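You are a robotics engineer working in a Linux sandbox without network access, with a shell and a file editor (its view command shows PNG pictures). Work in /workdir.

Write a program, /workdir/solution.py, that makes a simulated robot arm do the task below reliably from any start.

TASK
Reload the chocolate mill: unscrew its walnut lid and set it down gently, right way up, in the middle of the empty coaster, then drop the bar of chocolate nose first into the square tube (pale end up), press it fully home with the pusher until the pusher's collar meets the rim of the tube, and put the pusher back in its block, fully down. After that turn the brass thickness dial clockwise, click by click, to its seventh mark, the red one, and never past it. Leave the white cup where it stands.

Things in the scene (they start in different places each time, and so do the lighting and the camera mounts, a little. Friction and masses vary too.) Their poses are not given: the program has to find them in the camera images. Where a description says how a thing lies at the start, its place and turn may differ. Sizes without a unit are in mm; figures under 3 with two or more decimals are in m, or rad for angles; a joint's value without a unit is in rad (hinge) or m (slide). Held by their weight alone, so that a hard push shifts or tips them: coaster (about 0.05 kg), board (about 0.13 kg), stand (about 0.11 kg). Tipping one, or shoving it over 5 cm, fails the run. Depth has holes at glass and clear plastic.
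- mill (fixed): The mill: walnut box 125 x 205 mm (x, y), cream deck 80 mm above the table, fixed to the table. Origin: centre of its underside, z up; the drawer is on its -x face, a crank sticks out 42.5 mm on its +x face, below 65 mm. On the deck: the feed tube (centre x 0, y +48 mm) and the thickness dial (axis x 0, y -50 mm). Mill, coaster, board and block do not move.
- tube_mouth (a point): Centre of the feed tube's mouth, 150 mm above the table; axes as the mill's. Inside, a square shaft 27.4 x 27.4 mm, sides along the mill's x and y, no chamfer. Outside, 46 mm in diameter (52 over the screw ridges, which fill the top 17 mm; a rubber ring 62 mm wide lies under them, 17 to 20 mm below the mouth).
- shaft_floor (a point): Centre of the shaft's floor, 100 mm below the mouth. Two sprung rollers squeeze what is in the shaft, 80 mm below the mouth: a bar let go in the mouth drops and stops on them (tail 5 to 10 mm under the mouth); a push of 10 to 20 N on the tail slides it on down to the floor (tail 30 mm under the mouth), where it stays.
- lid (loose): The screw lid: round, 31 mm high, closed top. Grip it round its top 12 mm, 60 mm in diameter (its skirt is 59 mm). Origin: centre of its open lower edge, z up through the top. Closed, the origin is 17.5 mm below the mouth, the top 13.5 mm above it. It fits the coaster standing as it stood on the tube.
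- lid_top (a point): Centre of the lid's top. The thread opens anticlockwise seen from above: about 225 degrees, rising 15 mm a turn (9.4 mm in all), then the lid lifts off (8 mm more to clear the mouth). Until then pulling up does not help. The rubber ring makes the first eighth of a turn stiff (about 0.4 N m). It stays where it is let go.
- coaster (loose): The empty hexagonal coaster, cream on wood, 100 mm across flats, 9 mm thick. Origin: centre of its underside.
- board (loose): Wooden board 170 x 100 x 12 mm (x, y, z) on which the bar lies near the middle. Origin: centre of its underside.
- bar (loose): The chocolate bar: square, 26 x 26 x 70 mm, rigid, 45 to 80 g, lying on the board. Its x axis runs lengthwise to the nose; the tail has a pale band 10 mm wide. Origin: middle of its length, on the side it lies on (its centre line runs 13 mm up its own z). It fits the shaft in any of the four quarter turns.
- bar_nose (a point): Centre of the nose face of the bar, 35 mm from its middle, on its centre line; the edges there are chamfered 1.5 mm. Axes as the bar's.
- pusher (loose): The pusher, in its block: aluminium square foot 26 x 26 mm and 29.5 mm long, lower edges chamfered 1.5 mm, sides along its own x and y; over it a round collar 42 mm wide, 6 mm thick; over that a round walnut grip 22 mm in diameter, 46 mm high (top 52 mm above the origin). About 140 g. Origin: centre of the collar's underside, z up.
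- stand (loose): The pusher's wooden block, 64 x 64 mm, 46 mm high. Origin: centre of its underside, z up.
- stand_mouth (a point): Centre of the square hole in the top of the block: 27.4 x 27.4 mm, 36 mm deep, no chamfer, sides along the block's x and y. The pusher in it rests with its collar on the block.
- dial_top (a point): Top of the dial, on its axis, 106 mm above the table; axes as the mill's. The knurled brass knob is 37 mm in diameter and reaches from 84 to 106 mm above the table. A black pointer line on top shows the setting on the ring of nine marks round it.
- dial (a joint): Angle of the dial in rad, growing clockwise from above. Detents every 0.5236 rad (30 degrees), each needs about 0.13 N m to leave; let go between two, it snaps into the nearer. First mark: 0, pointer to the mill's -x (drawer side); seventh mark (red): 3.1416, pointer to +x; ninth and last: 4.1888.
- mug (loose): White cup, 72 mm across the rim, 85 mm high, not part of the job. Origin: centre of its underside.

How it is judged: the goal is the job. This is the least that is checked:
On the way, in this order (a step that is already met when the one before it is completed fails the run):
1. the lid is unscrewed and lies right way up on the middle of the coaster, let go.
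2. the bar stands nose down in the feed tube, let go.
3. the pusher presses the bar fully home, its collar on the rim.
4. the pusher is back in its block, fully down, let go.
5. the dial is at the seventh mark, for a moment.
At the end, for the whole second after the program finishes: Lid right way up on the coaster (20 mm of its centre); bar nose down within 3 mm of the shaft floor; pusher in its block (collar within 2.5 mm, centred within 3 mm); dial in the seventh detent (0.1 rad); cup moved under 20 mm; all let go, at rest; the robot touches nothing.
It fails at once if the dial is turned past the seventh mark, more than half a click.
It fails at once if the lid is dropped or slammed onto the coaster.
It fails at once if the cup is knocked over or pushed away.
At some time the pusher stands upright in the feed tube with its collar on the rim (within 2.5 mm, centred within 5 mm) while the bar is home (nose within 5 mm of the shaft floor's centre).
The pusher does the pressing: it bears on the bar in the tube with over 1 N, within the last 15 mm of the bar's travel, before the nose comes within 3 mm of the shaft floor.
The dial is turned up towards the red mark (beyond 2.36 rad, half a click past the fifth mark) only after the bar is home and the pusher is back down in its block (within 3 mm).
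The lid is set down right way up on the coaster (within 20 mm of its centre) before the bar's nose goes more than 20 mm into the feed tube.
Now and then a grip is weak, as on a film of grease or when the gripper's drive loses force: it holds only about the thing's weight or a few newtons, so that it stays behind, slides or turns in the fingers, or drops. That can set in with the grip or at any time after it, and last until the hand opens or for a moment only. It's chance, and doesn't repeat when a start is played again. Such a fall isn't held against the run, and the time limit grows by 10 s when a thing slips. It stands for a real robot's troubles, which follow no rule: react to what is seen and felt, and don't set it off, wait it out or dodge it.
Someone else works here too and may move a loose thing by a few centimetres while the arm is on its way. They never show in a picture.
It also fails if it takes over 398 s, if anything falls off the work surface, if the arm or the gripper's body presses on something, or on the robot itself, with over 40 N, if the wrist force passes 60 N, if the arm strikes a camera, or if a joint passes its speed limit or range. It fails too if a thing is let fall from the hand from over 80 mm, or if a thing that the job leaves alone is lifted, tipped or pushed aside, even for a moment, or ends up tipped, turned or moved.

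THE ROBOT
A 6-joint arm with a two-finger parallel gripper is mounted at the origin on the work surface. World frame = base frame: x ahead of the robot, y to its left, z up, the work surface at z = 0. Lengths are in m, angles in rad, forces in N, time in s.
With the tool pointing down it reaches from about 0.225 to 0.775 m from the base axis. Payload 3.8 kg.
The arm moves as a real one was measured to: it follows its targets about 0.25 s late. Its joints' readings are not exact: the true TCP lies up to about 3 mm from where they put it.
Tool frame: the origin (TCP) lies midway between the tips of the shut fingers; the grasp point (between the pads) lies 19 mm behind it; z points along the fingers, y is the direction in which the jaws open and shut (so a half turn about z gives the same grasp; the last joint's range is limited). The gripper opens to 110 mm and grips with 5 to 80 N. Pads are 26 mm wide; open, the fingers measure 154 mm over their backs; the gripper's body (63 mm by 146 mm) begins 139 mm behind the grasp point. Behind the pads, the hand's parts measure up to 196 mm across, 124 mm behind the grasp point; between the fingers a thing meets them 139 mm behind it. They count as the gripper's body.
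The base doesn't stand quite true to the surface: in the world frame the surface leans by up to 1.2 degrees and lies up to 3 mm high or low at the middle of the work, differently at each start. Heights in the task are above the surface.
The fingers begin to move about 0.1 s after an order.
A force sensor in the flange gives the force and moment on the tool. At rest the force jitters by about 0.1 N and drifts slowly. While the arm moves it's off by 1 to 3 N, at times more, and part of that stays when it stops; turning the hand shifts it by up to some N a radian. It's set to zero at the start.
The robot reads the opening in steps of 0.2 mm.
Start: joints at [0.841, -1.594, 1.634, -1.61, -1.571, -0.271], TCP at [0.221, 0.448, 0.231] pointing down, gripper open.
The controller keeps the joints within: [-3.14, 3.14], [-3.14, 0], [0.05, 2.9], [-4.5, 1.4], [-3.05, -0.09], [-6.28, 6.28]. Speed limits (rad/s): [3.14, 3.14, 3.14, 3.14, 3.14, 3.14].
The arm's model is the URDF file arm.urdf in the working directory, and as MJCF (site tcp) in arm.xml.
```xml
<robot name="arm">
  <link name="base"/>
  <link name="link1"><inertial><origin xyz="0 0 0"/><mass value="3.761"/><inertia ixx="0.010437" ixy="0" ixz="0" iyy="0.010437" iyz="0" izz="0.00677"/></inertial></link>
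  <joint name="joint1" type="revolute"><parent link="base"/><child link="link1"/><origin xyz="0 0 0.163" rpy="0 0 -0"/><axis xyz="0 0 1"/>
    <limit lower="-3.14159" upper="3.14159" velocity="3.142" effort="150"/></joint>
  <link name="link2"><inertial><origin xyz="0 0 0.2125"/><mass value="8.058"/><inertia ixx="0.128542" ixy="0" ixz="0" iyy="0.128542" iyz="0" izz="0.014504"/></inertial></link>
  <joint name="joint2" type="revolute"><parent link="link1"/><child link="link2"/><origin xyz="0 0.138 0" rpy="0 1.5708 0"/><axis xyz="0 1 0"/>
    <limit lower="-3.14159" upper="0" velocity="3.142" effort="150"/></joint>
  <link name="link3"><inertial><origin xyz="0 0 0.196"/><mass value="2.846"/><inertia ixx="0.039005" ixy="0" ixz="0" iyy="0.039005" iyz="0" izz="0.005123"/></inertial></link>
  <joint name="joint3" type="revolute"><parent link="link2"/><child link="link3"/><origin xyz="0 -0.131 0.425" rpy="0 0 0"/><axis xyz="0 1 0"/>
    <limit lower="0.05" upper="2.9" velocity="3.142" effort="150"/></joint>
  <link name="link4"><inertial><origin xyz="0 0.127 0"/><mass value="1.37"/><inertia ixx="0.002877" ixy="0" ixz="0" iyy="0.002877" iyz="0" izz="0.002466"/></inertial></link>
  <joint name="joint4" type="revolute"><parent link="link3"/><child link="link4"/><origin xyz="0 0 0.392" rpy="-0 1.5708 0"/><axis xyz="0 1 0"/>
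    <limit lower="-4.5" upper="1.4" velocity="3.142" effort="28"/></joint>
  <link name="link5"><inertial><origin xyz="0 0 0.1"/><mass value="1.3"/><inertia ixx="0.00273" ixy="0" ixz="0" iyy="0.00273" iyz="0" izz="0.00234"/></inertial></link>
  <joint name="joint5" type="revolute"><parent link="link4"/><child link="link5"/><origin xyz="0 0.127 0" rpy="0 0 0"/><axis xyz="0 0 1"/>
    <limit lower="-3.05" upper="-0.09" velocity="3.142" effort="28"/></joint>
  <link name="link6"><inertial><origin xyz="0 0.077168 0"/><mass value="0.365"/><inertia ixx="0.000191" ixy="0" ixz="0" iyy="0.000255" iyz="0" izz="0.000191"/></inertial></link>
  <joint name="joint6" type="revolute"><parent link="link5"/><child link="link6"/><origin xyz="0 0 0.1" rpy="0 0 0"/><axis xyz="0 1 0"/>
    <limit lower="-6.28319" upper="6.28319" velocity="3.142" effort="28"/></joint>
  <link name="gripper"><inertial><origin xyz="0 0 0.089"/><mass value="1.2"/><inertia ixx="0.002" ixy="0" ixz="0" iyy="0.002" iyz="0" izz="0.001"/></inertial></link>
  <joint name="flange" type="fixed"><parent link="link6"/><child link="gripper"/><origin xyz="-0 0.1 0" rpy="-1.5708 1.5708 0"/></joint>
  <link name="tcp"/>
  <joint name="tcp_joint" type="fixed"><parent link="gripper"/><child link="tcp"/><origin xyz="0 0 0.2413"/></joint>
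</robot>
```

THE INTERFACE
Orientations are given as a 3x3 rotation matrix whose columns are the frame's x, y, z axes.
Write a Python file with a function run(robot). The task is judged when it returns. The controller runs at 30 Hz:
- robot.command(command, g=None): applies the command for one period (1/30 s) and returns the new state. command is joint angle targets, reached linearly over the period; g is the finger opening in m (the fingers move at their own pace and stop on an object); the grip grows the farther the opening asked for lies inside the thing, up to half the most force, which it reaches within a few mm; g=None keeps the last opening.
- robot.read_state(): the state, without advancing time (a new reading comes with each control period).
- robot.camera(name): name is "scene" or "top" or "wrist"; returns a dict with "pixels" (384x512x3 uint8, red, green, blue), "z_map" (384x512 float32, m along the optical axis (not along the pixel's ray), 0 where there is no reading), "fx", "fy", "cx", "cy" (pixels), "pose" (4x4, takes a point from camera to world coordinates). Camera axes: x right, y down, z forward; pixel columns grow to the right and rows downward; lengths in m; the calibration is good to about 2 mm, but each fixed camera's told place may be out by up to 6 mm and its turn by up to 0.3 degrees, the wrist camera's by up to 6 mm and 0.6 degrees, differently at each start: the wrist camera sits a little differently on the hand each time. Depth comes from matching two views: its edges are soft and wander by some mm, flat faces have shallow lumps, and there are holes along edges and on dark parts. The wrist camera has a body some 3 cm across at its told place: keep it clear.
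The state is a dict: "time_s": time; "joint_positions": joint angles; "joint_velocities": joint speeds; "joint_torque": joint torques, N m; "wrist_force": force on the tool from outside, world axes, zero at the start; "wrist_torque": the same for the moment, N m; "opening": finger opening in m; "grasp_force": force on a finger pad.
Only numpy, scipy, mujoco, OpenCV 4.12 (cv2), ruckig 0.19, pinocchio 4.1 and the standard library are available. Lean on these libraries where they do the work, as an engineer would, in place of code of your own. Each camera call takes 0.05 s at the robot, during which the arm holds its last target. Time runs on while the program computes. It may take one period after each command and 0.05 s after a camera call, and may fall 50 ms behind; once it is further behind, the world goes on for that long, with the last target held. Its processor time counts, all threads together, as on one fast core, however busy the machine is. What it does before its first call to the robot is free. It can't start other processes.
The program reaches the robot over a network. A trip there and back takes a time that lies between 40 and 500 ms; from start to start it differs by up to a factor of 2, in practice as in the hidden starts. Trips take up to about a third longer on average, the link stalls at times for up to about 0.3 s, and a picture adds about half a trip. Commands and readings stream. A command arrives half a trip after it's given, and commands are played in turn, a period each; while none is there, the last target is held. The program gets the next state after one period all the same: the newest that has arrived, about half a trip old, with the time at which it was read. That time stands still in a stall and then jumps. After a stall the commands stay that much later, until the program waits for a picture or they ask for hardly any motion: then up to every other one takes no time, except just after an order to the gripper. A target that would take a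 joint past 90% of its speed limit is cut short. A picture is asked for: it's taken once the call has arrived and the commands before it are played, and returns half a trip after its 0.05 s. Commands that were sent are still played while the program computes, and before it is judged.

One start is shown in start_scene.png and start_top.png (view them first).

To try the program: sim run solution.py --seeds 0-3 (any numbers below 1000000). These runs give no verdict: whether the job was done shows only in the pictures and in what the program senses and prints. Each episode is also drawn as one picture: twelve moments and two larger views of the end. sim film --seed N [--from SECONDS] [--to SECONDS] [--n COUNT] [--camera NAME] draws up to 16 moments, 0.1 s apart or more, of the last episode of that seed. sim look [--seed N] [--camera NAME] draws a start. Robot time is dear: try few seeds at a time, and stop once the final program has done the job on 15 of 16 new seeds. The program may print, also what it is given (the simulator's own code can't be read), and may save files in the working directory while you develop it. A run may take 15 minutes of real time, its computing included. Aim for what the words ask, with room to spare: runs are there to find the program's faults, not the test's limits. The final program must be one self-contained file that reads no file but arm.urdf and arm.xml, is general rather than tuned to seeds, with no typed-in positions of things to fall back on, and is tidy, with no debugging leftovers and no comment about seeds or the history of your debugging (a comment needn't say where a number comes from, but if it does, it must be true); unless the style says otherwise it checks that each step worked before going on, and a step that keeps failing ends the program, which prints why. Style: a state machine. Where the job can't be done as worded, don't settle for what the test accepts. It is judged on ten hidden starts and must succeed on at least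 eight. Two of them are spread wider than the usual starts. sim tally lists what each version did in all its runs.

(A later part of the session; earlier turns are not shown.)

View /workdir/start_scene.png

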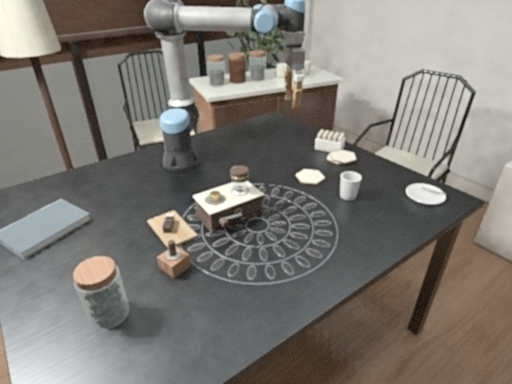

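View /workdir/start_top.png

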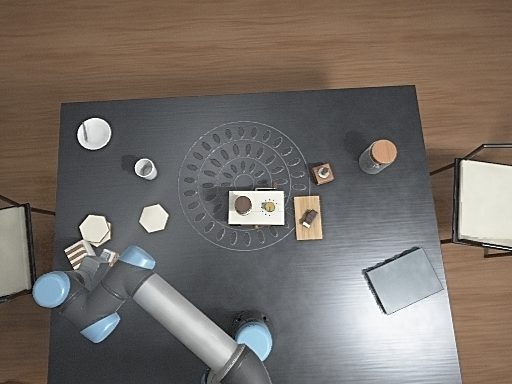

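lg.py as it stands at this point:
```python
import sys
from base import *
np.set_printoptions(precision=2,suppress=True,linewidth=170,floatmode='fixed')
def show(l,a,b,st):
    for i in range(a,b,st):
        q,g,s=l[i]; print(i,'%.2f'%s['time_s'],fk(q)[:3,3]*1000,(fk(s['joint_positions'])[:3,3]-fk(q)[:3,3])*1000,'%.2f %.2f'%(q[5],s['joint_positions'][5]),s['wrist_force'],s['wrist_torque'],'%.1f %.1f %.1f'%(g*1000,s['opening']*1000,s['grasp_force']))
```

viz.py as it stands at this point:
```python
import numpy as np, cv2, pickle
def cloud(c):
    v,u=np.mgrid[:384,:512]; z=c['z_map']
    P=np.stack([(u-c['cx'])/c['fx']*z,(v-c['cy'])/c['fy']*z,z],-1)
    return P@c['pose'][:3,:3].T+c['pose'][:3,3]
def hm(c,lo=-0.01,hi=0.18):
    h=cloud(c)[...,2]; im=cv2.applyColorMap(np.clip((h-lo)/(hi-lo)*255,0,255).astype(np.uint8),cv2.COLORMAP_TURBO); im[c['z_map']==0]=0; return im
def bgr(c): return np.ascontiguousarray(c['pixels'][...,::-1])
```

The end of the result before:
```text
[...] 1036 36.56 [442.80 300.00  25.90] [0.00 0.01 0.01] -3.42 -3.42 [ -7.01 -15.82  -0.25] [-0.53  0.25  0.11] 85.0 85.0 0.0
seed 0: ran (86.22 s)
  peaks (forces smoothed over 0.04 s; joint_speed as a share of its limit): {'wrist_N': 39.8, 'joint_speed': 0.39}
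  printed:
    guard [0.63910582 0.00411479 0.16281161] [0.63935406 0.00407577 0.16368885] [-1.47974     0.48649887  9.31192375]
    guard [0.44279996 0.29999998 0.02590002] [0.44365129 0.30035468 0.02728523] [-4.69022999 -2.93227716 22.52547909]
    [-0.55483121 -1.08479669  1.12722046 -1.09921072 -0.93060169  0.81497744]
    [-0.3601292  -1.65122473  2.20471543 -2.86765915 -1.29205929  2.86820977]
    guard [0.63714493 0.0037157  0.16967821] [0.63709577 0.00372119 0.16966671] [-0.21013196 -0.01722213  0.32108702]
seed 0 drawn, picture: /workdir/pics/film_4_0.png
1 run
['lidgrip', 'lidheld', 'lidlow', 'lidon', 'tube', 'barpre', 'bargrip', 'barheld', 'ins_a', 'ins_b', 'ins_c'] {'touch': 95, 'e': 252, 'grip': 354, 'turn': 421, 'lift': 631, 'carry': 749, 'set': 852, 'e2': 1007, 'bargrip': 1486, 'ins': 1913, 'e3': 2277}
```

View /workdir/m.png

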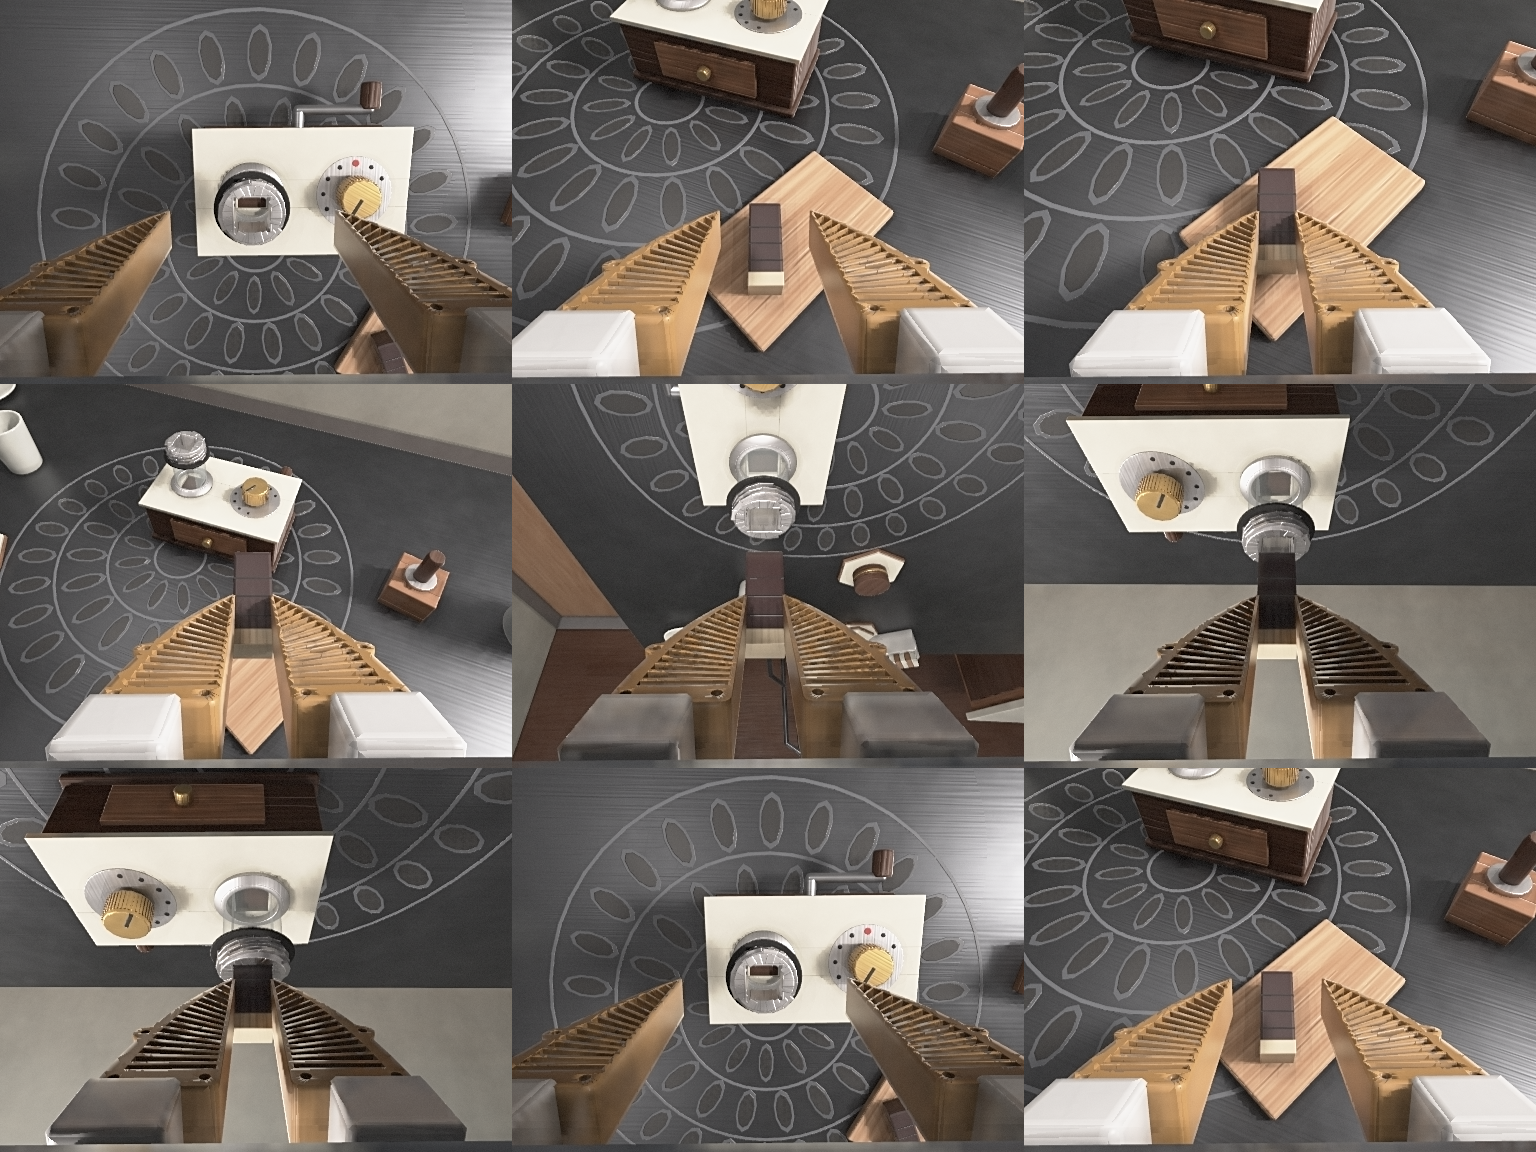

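```bash
cd /workdir; python -c "
from lg import *
from viz import *
o,l,mk=pickle.load(open('d/p2.pkl','rb'))
show(l,1440,1620,5)
F=np.array([s['wrist_force'] for q,g,s in l]);print([(i,F[i]) for i in np.argsort(-abs(np.diff(F,axis=0)).max(1))[:8]])
Z=lambda k,u,v,f=bgr:cv2.resize(f(o[k])[v-75:v+75,u-75:u+75],None,fx=4,fy=4,interpolation=cv2.INTER_CUBIC)
cv2.imwrite('m.png',np.vstack([np.hstack([Z('tube',252,200),Z('ins_b',252,200),Z('ins_b',100,75)]),np.hstack([Z('tube',252,200,hm),Z('ins_b',252,200,lambda c:hm(c,.05,.26)),Z('ins_a',252,200)])]))
"
```

View /workdir/m.png

View /workdir/pics/film_4_0.png

```text
1440 52.17 [ 406.34 -177.60   65.04] [-0.00 -0.00 12.96] -1.85 -1.85 [ 3.77 -3.89  6.77] [-0.77  1.46 -0.06] 60.0 60.1 0.0
1445 52.38 [ 406.34 -177.60   57.15] [ 0.01 -0.01 20.59] -1.85 -1.85 [ 4.00 -4.19  6.64] [-0.76  1.44 -0.06] 60.0 60.1 0.0
1450 52.54 [ 406.34 -177.60   48.85] [ 0.01 -0.03 27.12] -1.85 -1.85 [ 4.10 -3.84  6.93] [-0.77  1.44 -0.08] 60.0 60.1 0.0
1455 52.69 [ 406.34 -177.60   40.96] [ 0.01 -0.06 31.44] -1.85 -1.85 [ 4.24 -3.93  6.54] [-0.77  1.44 -0.08] 60.0 60.1 0.0
1460 52.84 [ 406.34 -177.60   34.31] [ 0.01 -0.04 32.80] -1.85 -1.85 [ 4.17 -3.78  7.00] [-0.78  1.44 -0.08] 60.0 60.1 0.0
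1465 53.02 [ 406.34 -177.60   29.71] [ 0.02 -0.10 29.40] -1.85 -1.85 [ 3.67 -4.20  6.81] [-0.78  1.47 -0.06] 60.0 60.1 0.0
1470 53.21 [ 406.34 -177.60   28.00] [ 0.02 -0.11 22.34] -1.85 -1.85 [ 4.44 -4.38  7.17] [-0.78  1.47 -0.07] 60.0 60.1 0.0
1475 53.36 [ 406.34 -177.60   28.00] [ 0.02 -0.10 15.34] -1.85 -1.85 [ 3.60 -3.84  6.39] [-0.78  1.49 -0.08] 60.0 60.1 0.0
1480 53.50 [ 406.34 -177.60   28.00] [ 0.00 -0.06  9.61] -1.85 -1.85 [ 3.23 -4.13  6.29] [-0.77  1.48 -0.07] 60.0 60.1 0.0
1485 53.70 [ 406.34 -177.60   28.00] [-0.00 -0.01  3.75] -1.85 -1.85 [ 3.86 -3.96  6.45] [-0.79  1.49 -0.08] 60.0 60.1 0.0
1490 53.87 [ 406.34 -177.60   28.00] [-0.01  0.01  1.18] -1.85 -1.85 [ 3.82 -4.33  6.58] [-0.78  1.47 -0.07] 18.0 60.1 0.0
1495 54.03 [ 406.34 -177.60   28.00] [-0.00  0.01  0.33] -1.85 -1.85 [ 3.75 -3.90  6.87] [-0.79  1.47 -0.09] 18.0 60.1 0.0
1500 54.20 [ 406.34 -177.60   28.00] [-0.00 -0.00  0.09] -1.85 -1.85 [ 4.03 -4.09  7.03] [-0.77  1.44 -0.08] 18.0 60.1 0.0
1505 54.33 [ 406.34 -177.60   28.00] [-0.00  0.01  0.02] -1.85 -1.85 [ 4.00 -4.06  6.58] [-0.78  1.45 -0.08] 18.0 45.7 0.0
1510 54.52 [ 406.34 -177.60   28.00] [ 0.01 -0.00  0.03] -1.85 -1.85 [ 3.43 -3.86  7.81] [-0.65  1.40 -0.00] 18.0 23.6 40.0
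1515 54.67 [ 406.34 -177.60   28.00] [0.01 0.00 0.02] -1.85 -1.85 [ 3.65 -4.01  7.94] [-0.66  1.38 -0.00] 18.0 23.6 40.0
1520 54.88 [ 406.34 -177.60   28.00] [ 0.01 -0.00  0.02] -1.85 -1.85 [ 3.81 -3.57  7.83] [-0.65  1.38  0.01] 18.0 23.6 40.0
1525 55.04 [ 406.34 -177.60   28.00] [0.02 0.00 0.02] -1.85 -1.85 [ 3.50 -3.82  7.76] [-0.65  1.37 -0.00] 18.0 23.6 40.0
1530 55.17 [ 406.34 -177.60   28.00] [0.02 0.00 0.02] -1.85 -1.85 [ 3.50 -3.76  7.89] [-0.64  1.37 -0.01] 18.0 23.6 40.0
1535 55.38 [ 406.34 -177.60   28.00] [ 0.02 -0.01  0.03] -1.85 -1.85 [ 3.17 -3.85  7.59] [-0.66  1.39  0.00] 18.0 23.6 40.0
1540 55.54 [ 406.34 -177.60   28.00] [0.02 0.00 0.02] -1.85 -1.85 [ 3.41 -3.90  7.56] [-0.65  1.39 -0.01] 18.0 23.6 40.0
1545 55.70 [ 406.34 -177.60   28.00] [ 0.01 -0.00  0.02] -1.85 -1.85 [ 3.52 -3.58  7.86] [-0.65  1.37  0.00] 18.0 23.6 40.0
1550 56.62 [ 406.34 -177.60   32.46] [ 0.02 -0.01 -4.43] -1.85 -1.85 [ 3.71 -3.60  7.71] [-0.64  1.37 -0.00] 18.0 23.6 40.0
1555 56.76 [ 406.34 -177.60   48.80] [  0.02  -0.00 -20.78] -1.85 -1.85 [ 3.36 -3.66  7.70] [-0.65  1.39  0.00] 18.0 23.6 40.0
1560 56.92 [ 406.34 -177.60   74.03] [  0.01  -0.00 -46.01] -1.85 -1.85 [ 3.44 -3.52  7.80] [-0.65  1.37 -0.01] 18.0 23.6 40.0
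1565 57.11 [ 406.34 -177.60  104.85] [ -0.05   0.06 -76.40] -1.85 -1.85 [ 3.81 -4.11  5.69] [-0.84  1.64 -0.07] 18.0 23.6 40.0
1570 57.27 [ 406.34 -177.60  137.99] [  -0.06    0.07 -103.72] -1.85 -1.85 [ 3.95 -4.40  5.32] [-0.84  1.68 -0.07] 18.0 23.6 40.0
1575 57.45 [ 406.34 -177.60  170.13] [  -0.01   -0.19 -121.91] -1.85 -1.85 [ 4.45 -3.87  4.81] [-0.83  1.66 -0.08] 18.0 23.6 40.0
1580 57.61 [ 406.34 -177.60  197.99] [   0.05   -0.58 -130.15] -1.85 -1.85 [ 3.70 -4.44  4.60] [-0.86  1.67 -0.09] 18.0 23.6 40.0
1585 57.78 [ 406.34 -177.60  218.28] [   0.16   -1.13 -121.31] -1.85 -1.85 [ 3.26 -3.98  5.60] [-0.83  1.63 -0.09] 18.0 23.6 40.0
1590 57.95 [ 406.34 -177.60  227.71] [  0.22  -1.41 -99.25] -1.85 -1.85 [ 3.76 -4.34  5.67] [-0.84  1.62 -0.07] 18.0 23.6 40.0
1595 58.12 [ 406.34 -177.60  228.00] [  0.22  -1.39 -67.91] -1.85 -1.85 [ 3.88 -3.51  6.11] [-0.83  1.59 -0.07] 18.0 23.6 40.0
1600 58.27 [ 406.34 -177.60  228.00] [  0.18  -1.13 -40.83] -1.85 -1.85 [ 2.93 -3.58  6.48] [-0.81  1.58 -0.09] 18.0 23.6 40.0
1605 58.45 [ 406.34 -177.60  228.00] [  0.11  -0.71 -17.81] -1.85 -1.85 [ 3.44 -3.63  6.95] [-0.79  1.54 -0.07] 18.0 23.6 40.0
1610 58.58 [ 406.34 -177.60  228.00] [ 0.06 -0.42 -7.36] -1.85 -1.85 [ 3.16 -3.56  6.80] [-0.79  1.56 -0.06] 18.0 23.6 40.0
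1615 59.51 [ 406.47 -177.55  228.13] [-0.16 -0.03 -0.19] -1.85 -1.85 [ 3.75 -3.65  5.66] [-0.82  1.62 -0.07] 18.0 23.6 40.0
[(np.int64(1023), array([-11.85, -18.69,  21.50])), (np.int64(1823), array([ -1.44, -16.21,  -4.88])), (np.int64(1846), array([ -8.10, -15.79,   7.62])), (np.int64(1824), array([ -5.26, -14.55,   9.46])), (np.int64(1847), array([ -7.17, -16.30,   1.49])), (np.int64(1825), array([ -6.07, -14.58,  15.26])), (np.int64(1841), array([ -9.93, -14.05,  24.17])), (np.int64(1845), array([ -8.15, -15.85,  11.52]))]
```

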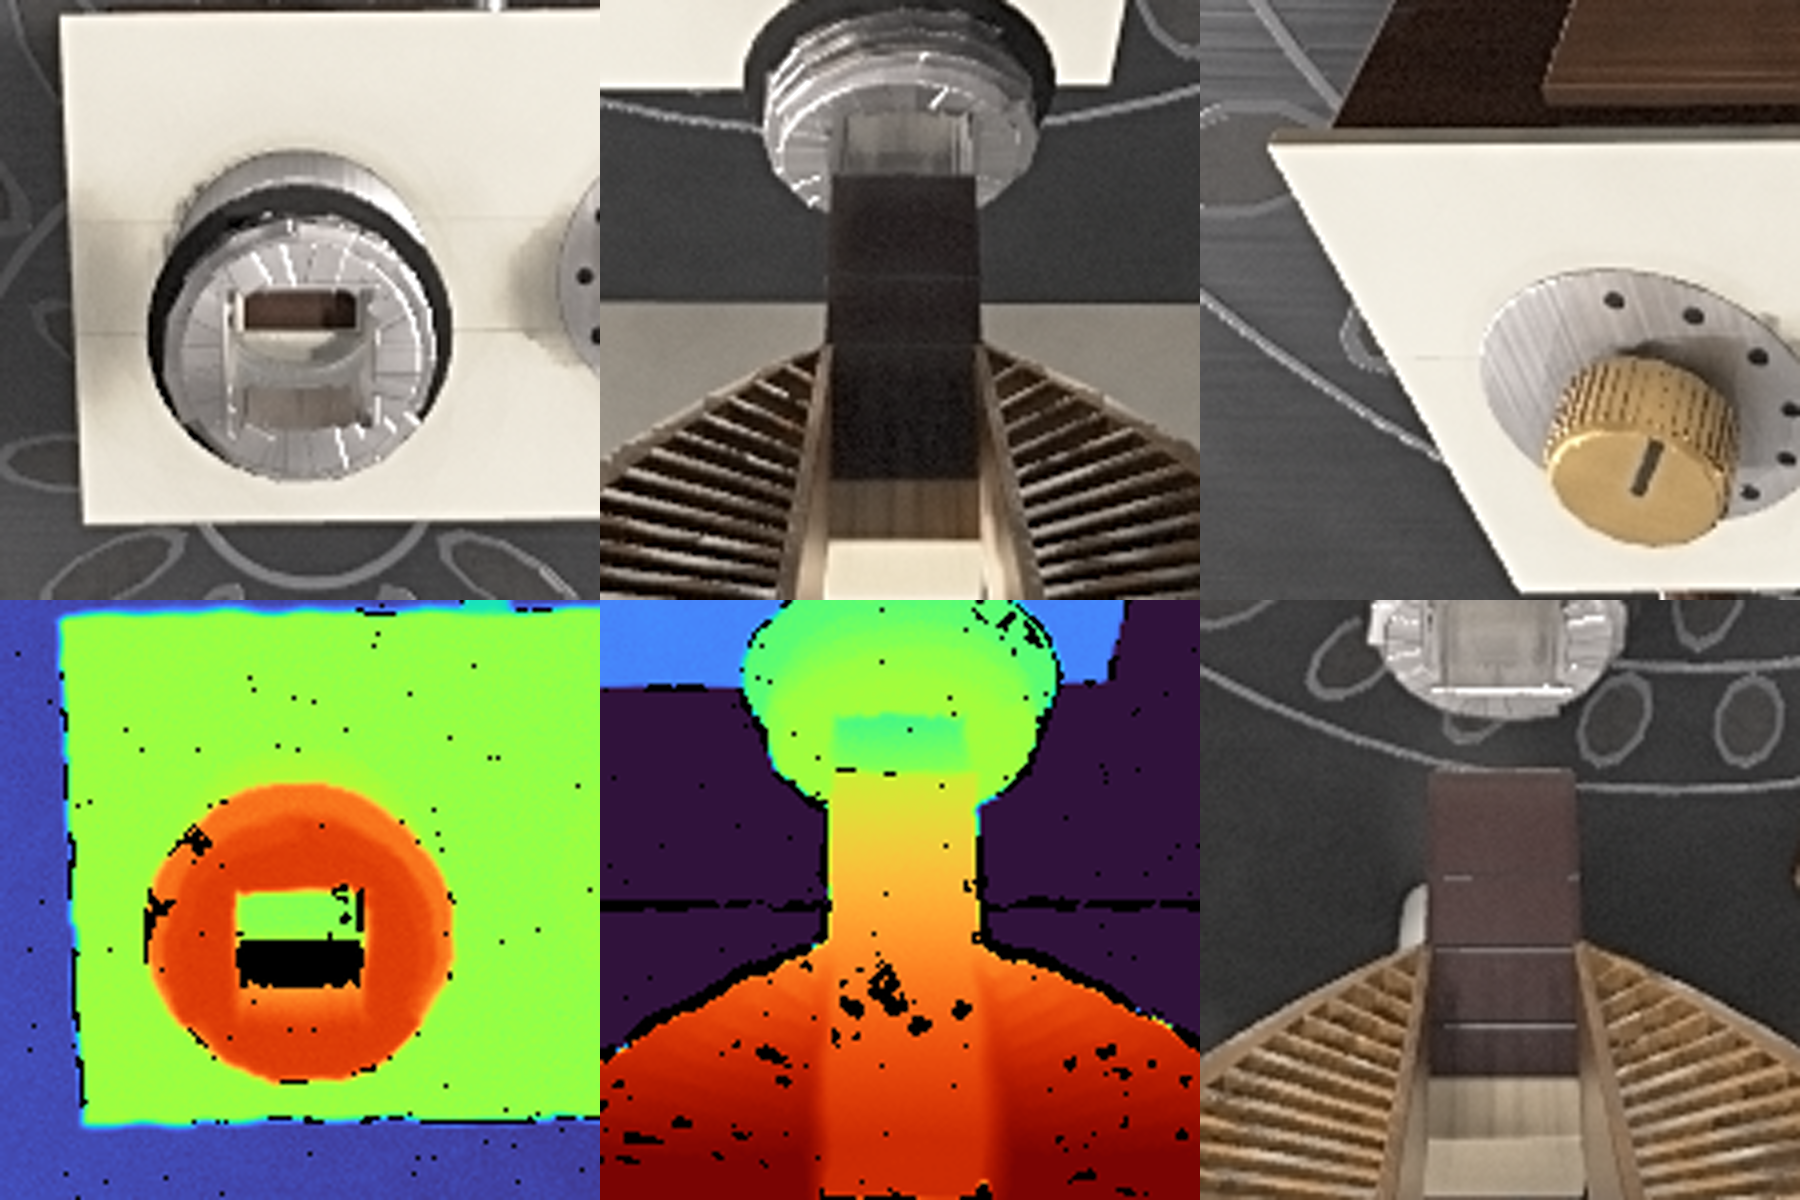

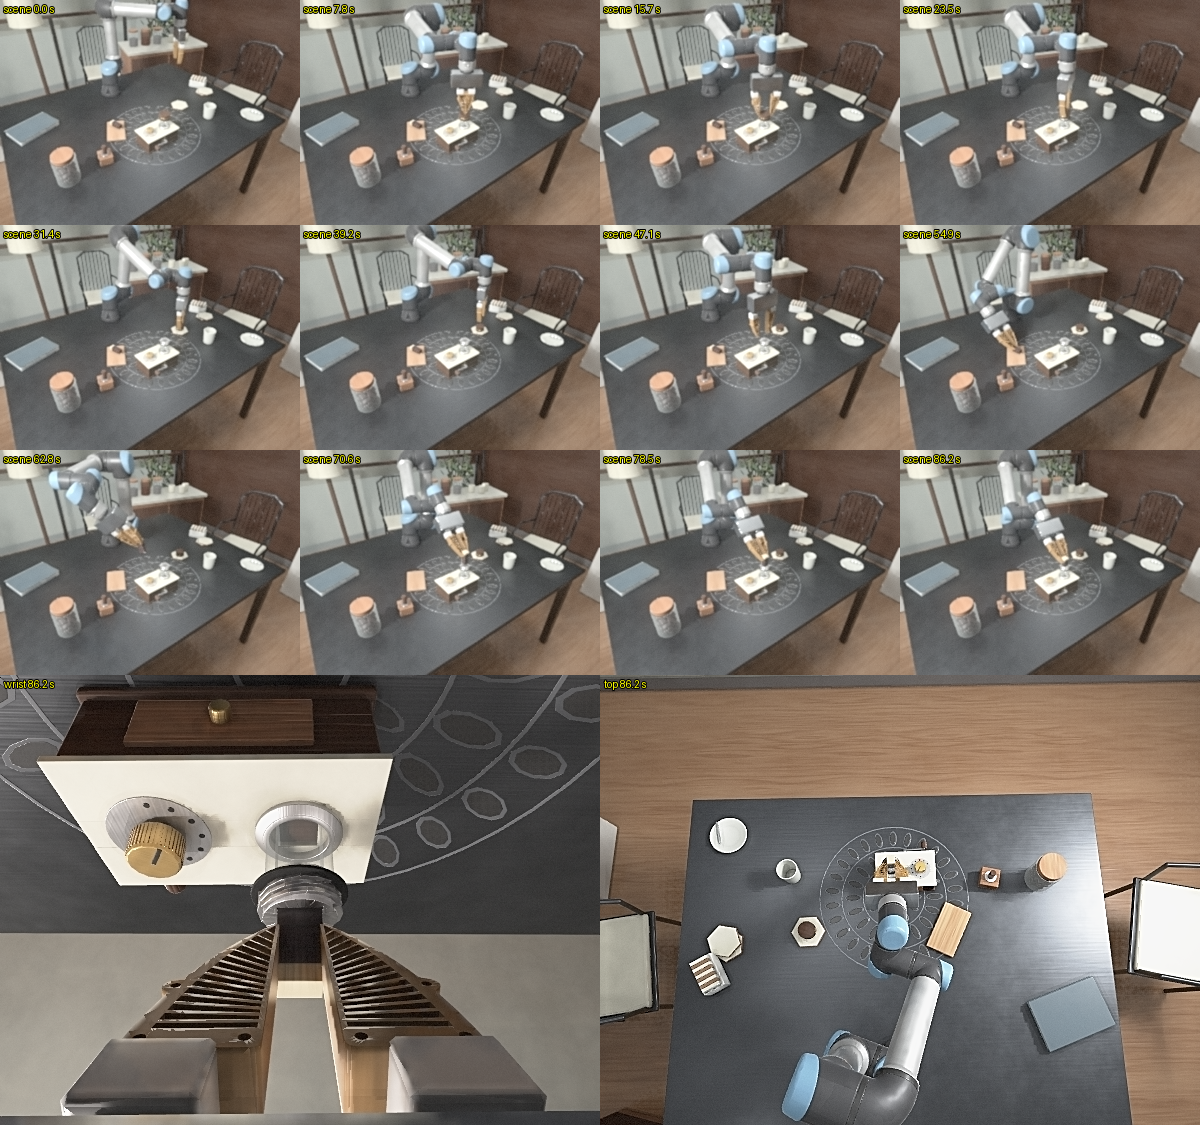

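```bash
cd /workdir; python -c "
from lg import *
o,l,mk=pickle.load(open('d/p2.pkl','rb'))
show(l,1795,1870,3)
for i in (1510,1800,1810,1820,1830,1840,1850): print(l[i][2]['joint_positions'],l[i][2]['joint_torque'],fk(l[i][2]['joint_positions'])[:3,3])
"; sim film --seed 0 --from 64.5 --to 68 --n 8
```

```text
1795 66.24 [648.37  -2.29 200.16] [-8.45  3.31 30.15] 1.36 0.87 [  0.38 -14.75  -5.92] [-2.44 -0.12  0.11] 18.0 23.6 40.0
1798 66.30 [650.02  -2.96 196.81] [-9.86  3.89 32.17] 1.44 0.88 [  0.59 -14.49  -6.47] [-2.43 -0.10  0.11] 18.0 23.6 40.0
1801 66.43 [651.68  -3.61 194.00] [-10.79   4.28  31.05] 1.53 0.94 [  0.29 -14.83  -6.01] [-2.40 -0.06  0.13] 18.0 23.6 40.0
1804 66.50 [653.28  -4.21 191.85] [-11.91   4.71  30.88] 1.62 0.97 [  0.35 -15.15  -6.43] [-2.36 -0.02  0.11] 18.0 23.6 40.0
1807 66.64 [654.75  -4.74 190.43] [-12.12   4.74  26.81] 1.72 1.05 [ -0.05 -15.45  -5.32] [-2.30  0.04  0.13] 18.0 23.6 40.0
1810 66.74 [656.03  -5.16 189.78] [-12.29   4.71  23.31] 1.81 1.11 [ -0.71 -15.56  -5.34] [-2.23  0.09  0.11] 18.0 23.6 40.0
1813 66.84 [657.03  -5.44 189.94] [-12.04   4.48  18.99] 1.90 1.18 [ -1.13 -15.74  -5.57] [-2.20  0.16  0.12] 18.0 23.6 40.0
1816 66.94 [657.70  -5.56 190.89] [-11.28   4.02  13.96] 2.00 1.25 [ -1.47 -15.30  -5.05] [-2.12  0.24  0.12] 18.0 23.6 40.0
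1819 67.03 [657.97  -5.50 192.61] [-10.28   3.45   9.03] 2.09 1.32 [ -1.44 -16.06  -5.20] [-2.06  0.29  0.10] 18.0 23.6 40.0
1822 67.11 [657.81  -5.27 195.02] [-8.79  2.67  3.66] 2.18 1.39 [ -1.40 -15.92  -5.38] [-1.99  0.39  0.09] 18.0 23.6 40.0
1825 67.22 [657.19  -4.86 198.05] [-5.75  1.94 -1.80] 2.27 1.49 [ -6.07 -14.58  15.26] [1.80 0.51 0.73] 18.0 23.6 40.0
1828 67.33 [656.12  -4.28 201.58] [-2.20  1.06 -6.21] 2.35 1.59 [ -8.70 -14.29  26.47] [3.73 0.15 0.99] 18.0 23.6 40.0
1831 67.43 [654.63  -3.56 205.50] [  1.28  -0.01 -10.68] 2.43 1.68 [-10.26 -13.11  32.92] [ 4.72 -0.25  1.14] 18.0 23.8 40.1
1834 67.52 [652.77  -2.72 209.65] [  4.58  -1.19 -15.09] 2.51 1.76 [-10.96 -12.70  35.19] [ 4.92 -0.49  1.21] 18.0 23.8 40.1
1837 67.62 [650.61  -1.81 213.91] [  8.08  -2.52 -19.35] 2.58 1.86 [ -9.52 -13.08  33.66] [ 4.20 -0.95  1.00] 18.0 23.8 40.2
1840 67.74 [648.27  -0.86 218.12] [ 11.17  -3.94 -23.21] 2.65 1.97 [ -9.99 -13.64  27.35] [ 2.83 -0.75  0.82] 18.0 23.8 40.1
1843 67.84 [645.84   0.09 222.12] [ 13.52  -5.21 -26.71] 2.70 2.06 [ -9.14 -14.51  17.53] [ 1.17 -0.20  0.48] 18.0 23.8 40.1
1846 67.92 [643.48   0.99 225.79] [ 15.43  -6.28 -29.86] 2.75 2.13 [ -8.10 -15.79   7.62] [-0.26  0.33  0.05] 18.0 23.8 40.1
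1849 68.04 [641.32   1.79 228.97] [ 16.16  -6.81 -31.69] 2.80 2.24 [ -6.24 -14.71  -4.93] [-1.11  1.54 -0.07] 18.0 23.8 40.0
1852 68.14 [639.49   2.45 231.55] [ 17.00  -6.92 -31.33] 2.83 2.32 [ -6.71 -14.98  -4.96] [-1.00  1.62 -0.07] 18.0 23.8 40.0
1855 68.24 [638.13   2.93 233.42] [ 17.04  -6.74 -29.47] 2.85 2.41 [ -7.59 -14.43  -5.17] [-0.90  1.73 -0.11] 18.0 23.8 40.0
1858 68.34 [637.35   3.21 234.47] [ 16.10  -6.23 -26.51] 2.87 2.48 [ -7.70 -13.50  -5.85] [-0.81  1.83 -0.12] 18.0 23.8 40.0
1861 68.44 [637.20   3.26 234.58] [ 14.23  -5.40 -22.45] 2.87 2.55 [ -7.52 -13.98  -5.56] [-0.72  1.91 -0.15] 18.0 23.8 40.0
1864 68.53 [637.19   3.28 233.32] [ 12.18  -4.56 -17.37] 2.87 2.61 [ -6.87 -13.11  -5.55] [-0.67  2.02 -0.14] 18.0 23.8 40.0
1867 68.64 [637.19   3.31 230.81] [  9.65  -3.58 -10.51] 2.87 2.68 [ -6.95 -12.31  -6.22] [-0.61  2.10 -0.18] 18.0 23.8 40.0
[-1.40 -1.73  2.57 -2.22 -0.81 -1.85] [ -0.24  -9.02 -16.97  -2.47   1.72  -0.01] [ 0.41 -0.18  0.03]
[-0.54 -1.12  1.18 -1.19 -0.95  0.92] [ -0.07 -44.46 -22.67  -1.78   1.43   0.20] [0.64 0.00 0.23]
[-0.53 -1.17  1.27 -1.34 -0.98  1.11] [ -0.20 -42.18 -23.18  -2.08   1.44   0.14] [ 0.64 -0.00  0.21]
[-0.50 -1.24  1.40 -1.54 -1.02  1.35] [ -0.31 -39.20 -23.68  -2.47   1.41   0.10] [ 0.65 -0.00  0.20]
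[-0.48 -1.33  1.54 -1.78 -1.07  1.65] [ -2.33 -13.74  -9.30  -1.54  -4.64  -0.10] [ 0.66 -0.00  0.19]
[-0.45 -1.43  1.70 -2.05 -1.13  1.97] [ -2.05 -11.99 -10.08  -0.24  -3.57  -0.18] [ 0.66 -0.00  0.19]
[-0.42 -1.51  1.86 -2.29 -1.19  2.27] [ -0.48 -26.91 -25.12  -3.67   0.99  -0.06] [ 0.66 -0.00  0.20]
picture: /workdir/pics/part_0_0.png
```

```bash
cd /workdir; cat > solution.py <<'E'
"""Reload the chocolate mill: lid off, bar in, press it home, pusher back, dial to red.

The job is a state machine (class Job). Each state looks before it acts, checks the outcome and
names the next state. Poses are 4x4 matrices in the table frame, the base frame levelled so that
the work surface is z = 0. Units are m, rad, N and s.
"""
from collections import Counter, deque, namedtuple

import cv2
import mujoco
import numpy as np
import ruckig
from scipy.optimize import least_squares
from scipy.spatial.transform import Rotation

PERIOD = 1 / 30
TIME_LIMIT = 398.0
UP = np.array([0.0, 0.0, 1.0])
QUARTERS = np.arange(4) * np.pi / 2
JOINT_LOW = np.array([-3.14, -3.14, 0.05, -4.5, -3.05, -6.28])
JOINT_HIGH = np.array([3.14, 0.0, 2.9, 1.4, -0.09, 6.28])
TRAVEL_Z = 0.225

DECK_HALF, DECK_Z = np.array([0.0625, 0.1025]), 0.080
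MOUTH = np.array([0.0, 0.048, 0.150])
DIAL_TOP, DIAL_WIDTH = np.array([0.0, -0.050, 0.106]), 0.037
CLICK, RED_MARK = np.pi / 6, 6
LID_HEIGHT, LID_SHUT_TOP = 0.031, 0.1635
THREAD_TURN, THREAD_RISE = np.radians(225), 0.015 / (2 * np.pi)
COASTER_Z, BLOCK_HALF, BLOCK_Z = 0.009, 0.032, 0.046
BAR_HALF = np.array([0.035, 0.013, 0.013])
FOOT_LENGTH, COLLAR_Z, PUSHER_TOP = 0.0295, 0.006, 0.052


class Setback(Exception):
    """A step did not work; `state` is where to take the job up again."""

    def __init__(self, why, state=None):
        super().__init__(why)
        self.state = state


# ---------------------------------------------------------------- geometry

def shift(x=0.0, y=0.0, z=0.0):
    pose = np.eye(4)
    pose[:3, 3] = x, y, z
    return pose


def twist(x):
    """Pose from a translation and a rotation vector."""
    pose = shift(*x[:3])
    pose[:3, :3] = cv2.Rodrigues(np.array(x[3:6], float))[0]
    return pose


def yawed(angle):
    return twist([0, 0, 0, 0, 0, angle])


def pitched(angle):
    return twist([0, 0, 0, 0, angle, 0])


def frame(origin, z_axis, x_hint=(1.0, 0.0, 0.0)):
    z = np.asarray(z_axis) / np.linalg.norm(z_axis)
    y = np.cross(z, x_hint)
    y /= np.linalg.norm(y)
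    pose = shift(*origin)
    pose[:3, :3] = np.c_[np.cross(y, z), y, z]
    return pose


def hand(point=(0.0, 0.0, 0.0), yaw=0.0, tilt=0.0):
    """Tool pointing down with the camera on the `yaw` side, fingertips swung that way by `tilt`."""
    return shift(*point) @ yawed(yaw) @ pitched(np.pi - tilt)


def raised(pose, height):
    return shift(z=height) @ pose


inv = np.linalg.inv


def apply(pose, points):
    return points @ pose[:3, :3].T + pose[:3, 3]


def heading(vector):
    return np.arctan2(vector[1], vector[0])


def wrap(angle):
    return (angle + np.pi) % (2 * np.pi) - np.pi


def lean(pose):
    """Angle between a pose's z axis and the vertical."""
    return np.arccos(np.clip(pose[2, 2], -1, 1))


def gap(a, b):
    """Distance and angle between two poses."""
    return (np.linalg.norm(a[:3, 3] - b[:3, 3]),
            Rotation.from_matrix(a[:3, :3].T @ b[:3, :3]).magnitude())


def flat_distance(points, centre):
    return np.linalg.norm(points[..., :2] - centre[:2], axis=-1)


def box(points, half, centre=(0.0, 0.0, 0.0)):
    """Signed distance to a box."""
    d = np.abs(points - centre) - half
    return np.linalg.norm(np.maximum(d, 0), axis=-1) + np.minimum(d.max(-1), 0)


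def cylinder(points, radius, low, high, centre=np.zeros(2)):
    """Signed distance to an upright cylinder."""
    side = flat_distance(points, centre) - radius
    end = np.abs(points[..., 2] - (low + high) / 2) - (high - low) / 2
    return np.hypot(np.maximum(side, 0), np.maximum(end, 0)) + np.minimum(np.maximum(side, end), 0)


def mill_distance(p):
    return np.minimum.reduce([
        box(p, (*DECK_HALF + 0.002, DECK_Z / 2), (0, 0, DECK_Z / 2)),
        cylinder(p, 0.031, DECK_Z, MOUTH[2], MOUTH),
        cylinder(p, 0.020, DECK_Z, DIAL_TOP[2], DIAL_TOP)])


def block_distance(p):
    return box(p, (BLOCK_HALF, BLOCK_HALF, BLOCK_Z / 2), (0, 0, BLOCK_Z / 2))


def lid_distance(p):
    return cylinder(p, 0.030, 0, LID_HEIGHT)


def bar_distance(p):
    """The bar's frame is at its centre, x towards the nose."""
    return box(p, BAR_HALF)


def pusher_distance(p):
    return np.minimum.reduce([
        box(p, (0.013, 0.013, FOOT_LENGTH / 2), (0, 0, -FOOT_LENGTH / 2)),
        cylinder(p, 0.021, 0, COLLAR_Z),
        cylinder(p, 0.011, 0, PUSHER_TOP)])


def hand_distance(p, opening):
    """Signed distance to the fingers, the gripper's body and the camera, in the tool frame."""
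    p = np.stack([p[..., 0], np.abs(p[..., 1]), p[..., 2]], -1)
    return np.minimum.reduce([
        box(p, (0.013, 0.011, 0.030), (0, opening / 2 + 0.011, -0.030)),
        box(p, (0.016, 0.021, 0.045), (0, opening / 2 + 0.021, -0.100)),
        box(p, (0.035, 0.098, 0.060), (0, 0, -0.185)),
        box(p, (0.025, 0.025, 0.025), (-0.072, 0, -0.220))])


def square_rim(half, z, count=24):
    """Points on the edge of a rectangular top face, and their outward normals."""
    along = np.linspace(-0.88, 0.88, count)[:, None]
    sides = np.array([[1, 0], [0, 1], [-1, 0], [0, -1]])
    points = np.vstack([(n + along * n[::-1]) * half for n in sides])
    return np.c_[points, np.full(len(points), z), np.repeat(sides, count, 0), np.zeros(len(points))]


def round_rim(radius, z, count=40):
    angle = np.linspace(0, 2 * np.pi, count, endpoint=False)
    normals = np.c_[np.cos(angle), np.sin(angle), np.zeros(count)]
    return np.c_[normals * radius + z * UP, normals]


Shape = namedtuple("Shape", "name distance rim width")
NO_RIM = np.zeros((0, 6))
MILL = Shape("mill", lambda p: box(p, (*DECK_HALF, 0.04), (0, 0, DECK_Z - 0.04)),
             square_rim(DECK_HALF, DECK_Z), None)
BLOCK = Shape("block", block_distance, square_rim(BLOCK_HALF, BLOCK_Z), None)
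LID = Shape("lid", lid_distance, round_rim(0.030, LID_HEIGHT), 0.060)
BAR = Shape("bar", bar_distance, NO_RIM, 0.026)
PUSHER = Shape("pusher", pusher_distance,
               np.vstack([round_rim(0.021, COLLAR_Z), round_rim(0.011, PUSHER_TOP, 24)]), 0.022)


# ---------------------------------------------------------------- vision

class View:
    """One picture, with its points in the table frame."""

    def __init__(self, shot, pose, tool=None, opening=0.0):
        self.rgb = shot["pixels"].astype(np.float32)
        self.grey = self.rgb.mean(2)
        self.depth = shot["z_map"]
        self.focal = np.array([shot["fx"], shot["fy"]])
        self.centre = np.array([shot["cx"], shot["cy"]])
        self.pose, self.tool = pose, tool
        rows, cols = np.indices(self.depth.shape)
        rays = np.dstack([(np.dstack([cols, rows]) - self.centre) / self.focal, np.ones(rows.shape)])
        self.points = apply(pose, rays * self.depth[..., None])
        self.height = self.points[..., 2]
        self.valid = self.depth > 0
        if tool is not None:
            near = self.valid & (self.depth < 0.26)
            self.valid[near] = hand_distance(apply(inv(tool), self.points[near]), opening) > 0.002

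    def project(self, points):
        """Pixel positions and depths of points."""
        local = apply(inv(self.pose), points)
        return local[:, :2] / local[:, 2:] * self.focal + self.centre, local[:, 2]

    @staticmethod
    def sample(image, pixels, mode=cv2.INTER_LINEAR):
        return cv2.remap(image, pixels.astype(np.float32), None, mode)

    def around(self, centre, radius):
        return self.valid & (flat_distance(self.points, centre) < radius)

    def blobs(self, mask, least):
        """Masks of the connected patches of at least `least` pixels."""
        cleaned = cv2.medianBlur(mask.astype(np.uint8), 3)
        count, labels, stats, _ = cv2.connectedComponentsWithStats(cleaned)
        return [(labels == i) & mask for i in range(1, count) if stats[i, cv2.CC_STAT_AREA] >= least]


def thin(points, most):
    return points[::len(points) // most + 1]


def fit_plane(points, start, tolerance):
    """Frame on the plane that grows from the points marked `start`, and that plane's points."""
    inside = start
    for _ in range(6):
        centre = points[inside].mean(0)
        normal = np.linalg.eigh(np.cov(points[inside].T))[1][:, 0]
        normal *= np.sign(normal[2])
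        inside = np.abs((points - centre) @ normal) < tolerance
    return frame(centre, normal), inside


def fit_rectangle(points):
    """Centre, length, width and lengthwise heading of the points' outline seen from above."""
    centre, size, angle = cv2.minAreaRect((points[:, :2] * 1000).astype(np.float32))
    angle = np.radians(angle) + (np.pi / 2 if size[1] > size[0] else 0)
    return np.r_[np.array(centre) / 1000, 0], max(size) / 1000, min(size) / 1000, angle


def top_face(points):
    """Frame (x lengthwise), length, width and member mask of the highest flat face."""
    plane, inside = fit_plane(points, points[:, 2] > np.percentile(points[:, 2], 90) - 0.004, 0.0018)
    centre, length, width, angle = fit_rectangle(apply(inv(plane), points[inside]))
    return plane @ shift(*centre) @ yawed(angle), length, width, inside


class Evidence:
    """The colour edges and depth points of a view that belong to a shape near a given pose."""

    def __init__(self, view, shape, pose, reach, points=None):
        self.view, self.shape = view, shape
        if points is None:
            points = thin(view.points[view.around(pose[:3, 3], 0.125)], 12000)
            points = points[np.abs(shape.distance(apply(inv(pose), points))) < 0.001 * reach]
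        self.points = apply(inv(view.pose), thin(points, 300))
        self.rim, self.pixels, self.across = np.zeros((0, 3)), np.zeros((0, 2)), np.zeros((0, 2))
        if len(shape.rim):
            self.find_edges(pose, reach)

    def find_edges(self, pose, reach):
        view, rim = self.view, self.shape.rim
        points, normals = apply(pose, rim[:, :3]), rim[:, 3:] @ pose[:3, :3].T
        pixels, _ = view.project(points)
        along = view.project(points + 0.001 * np.cross(pose[:3, 2], normals))[0] - pixels
        across = along[:, ::-1] * (1, -1) / np.linalg.norm(along, axis=1, keepdims=True)
        steps = np.arange(-reach - 1, reach + 1.01, 0.25)
        profile = view.sample(view.rgb, pixels[:, None] + across[:, None] * steps[:, None])
        slope = np.linalg.norm(profile[:, 4:] - profile[:, :-4], axis=2)
        peak = slope.max(1, keepdims=True)
        weight = np.maximum(slope - peak / 2, 0)
        weight *= np.abs(np.arange(slope.shape[1]) - slope.argmax(1)[:, None]) < 7
        offset = weight @ steps[2:-2] / (weight.sum(1) + 1e-9)

        inner, inner_depth = view.project(points - normals * 0.001 * (reach + 1))
        seen = np.abs(view.sample(view.depth, inner[None], cv2.INTER_NEAREST)[0] - inner_depth) < 0.012
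        sight = view.pose[:3, 3] - points
        outline = (normals * sight).sum(1) < 0.1 * np.linalg.norm(sight, axis=1)
        framed = ((pixels > reach + 2) & (pixels < np.array(view.depth.shape[::-1]) - reach - 3)).all(1)
        keep = seen & outline & framed & (peak[:, 0] > 15)
        self.rim, self.across = rim[keep, :3], across[keep]
        self.pixels = (pixels + across * offset[:, None])[keep]

    def errors(self, pose, camera):
        """Edge and depth errors, each in units of its expected scatter."""
        to_camera = inv(camera) @ pose
        local = apply(to_camera, self.rim)
        pixels = local[:, :2] / local[:, 2:] * self.view.focal + self.view.centre
        return (((pixels - self.pixels) * self.across).sum(1) / 0.5,
                self.shape.distance(apply(inv(to_camera), self.points)) / 0.001)

    def residuals(self, pose, camera):
        errors = np.concatenate(self.errors(pose, camera))
        return np.sign(errors) * np.sqrt(np.log1p(errors ** 2))


def refine(view, shape, prior, spread, reaches=(4, 2), points=None):
    """Fit a shape's pose to a view. `spread` is the prior's doubt along and about its own axes."""
    spread, x = np.asarray(spread), np.zeros(6)
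    for reach in reaches:
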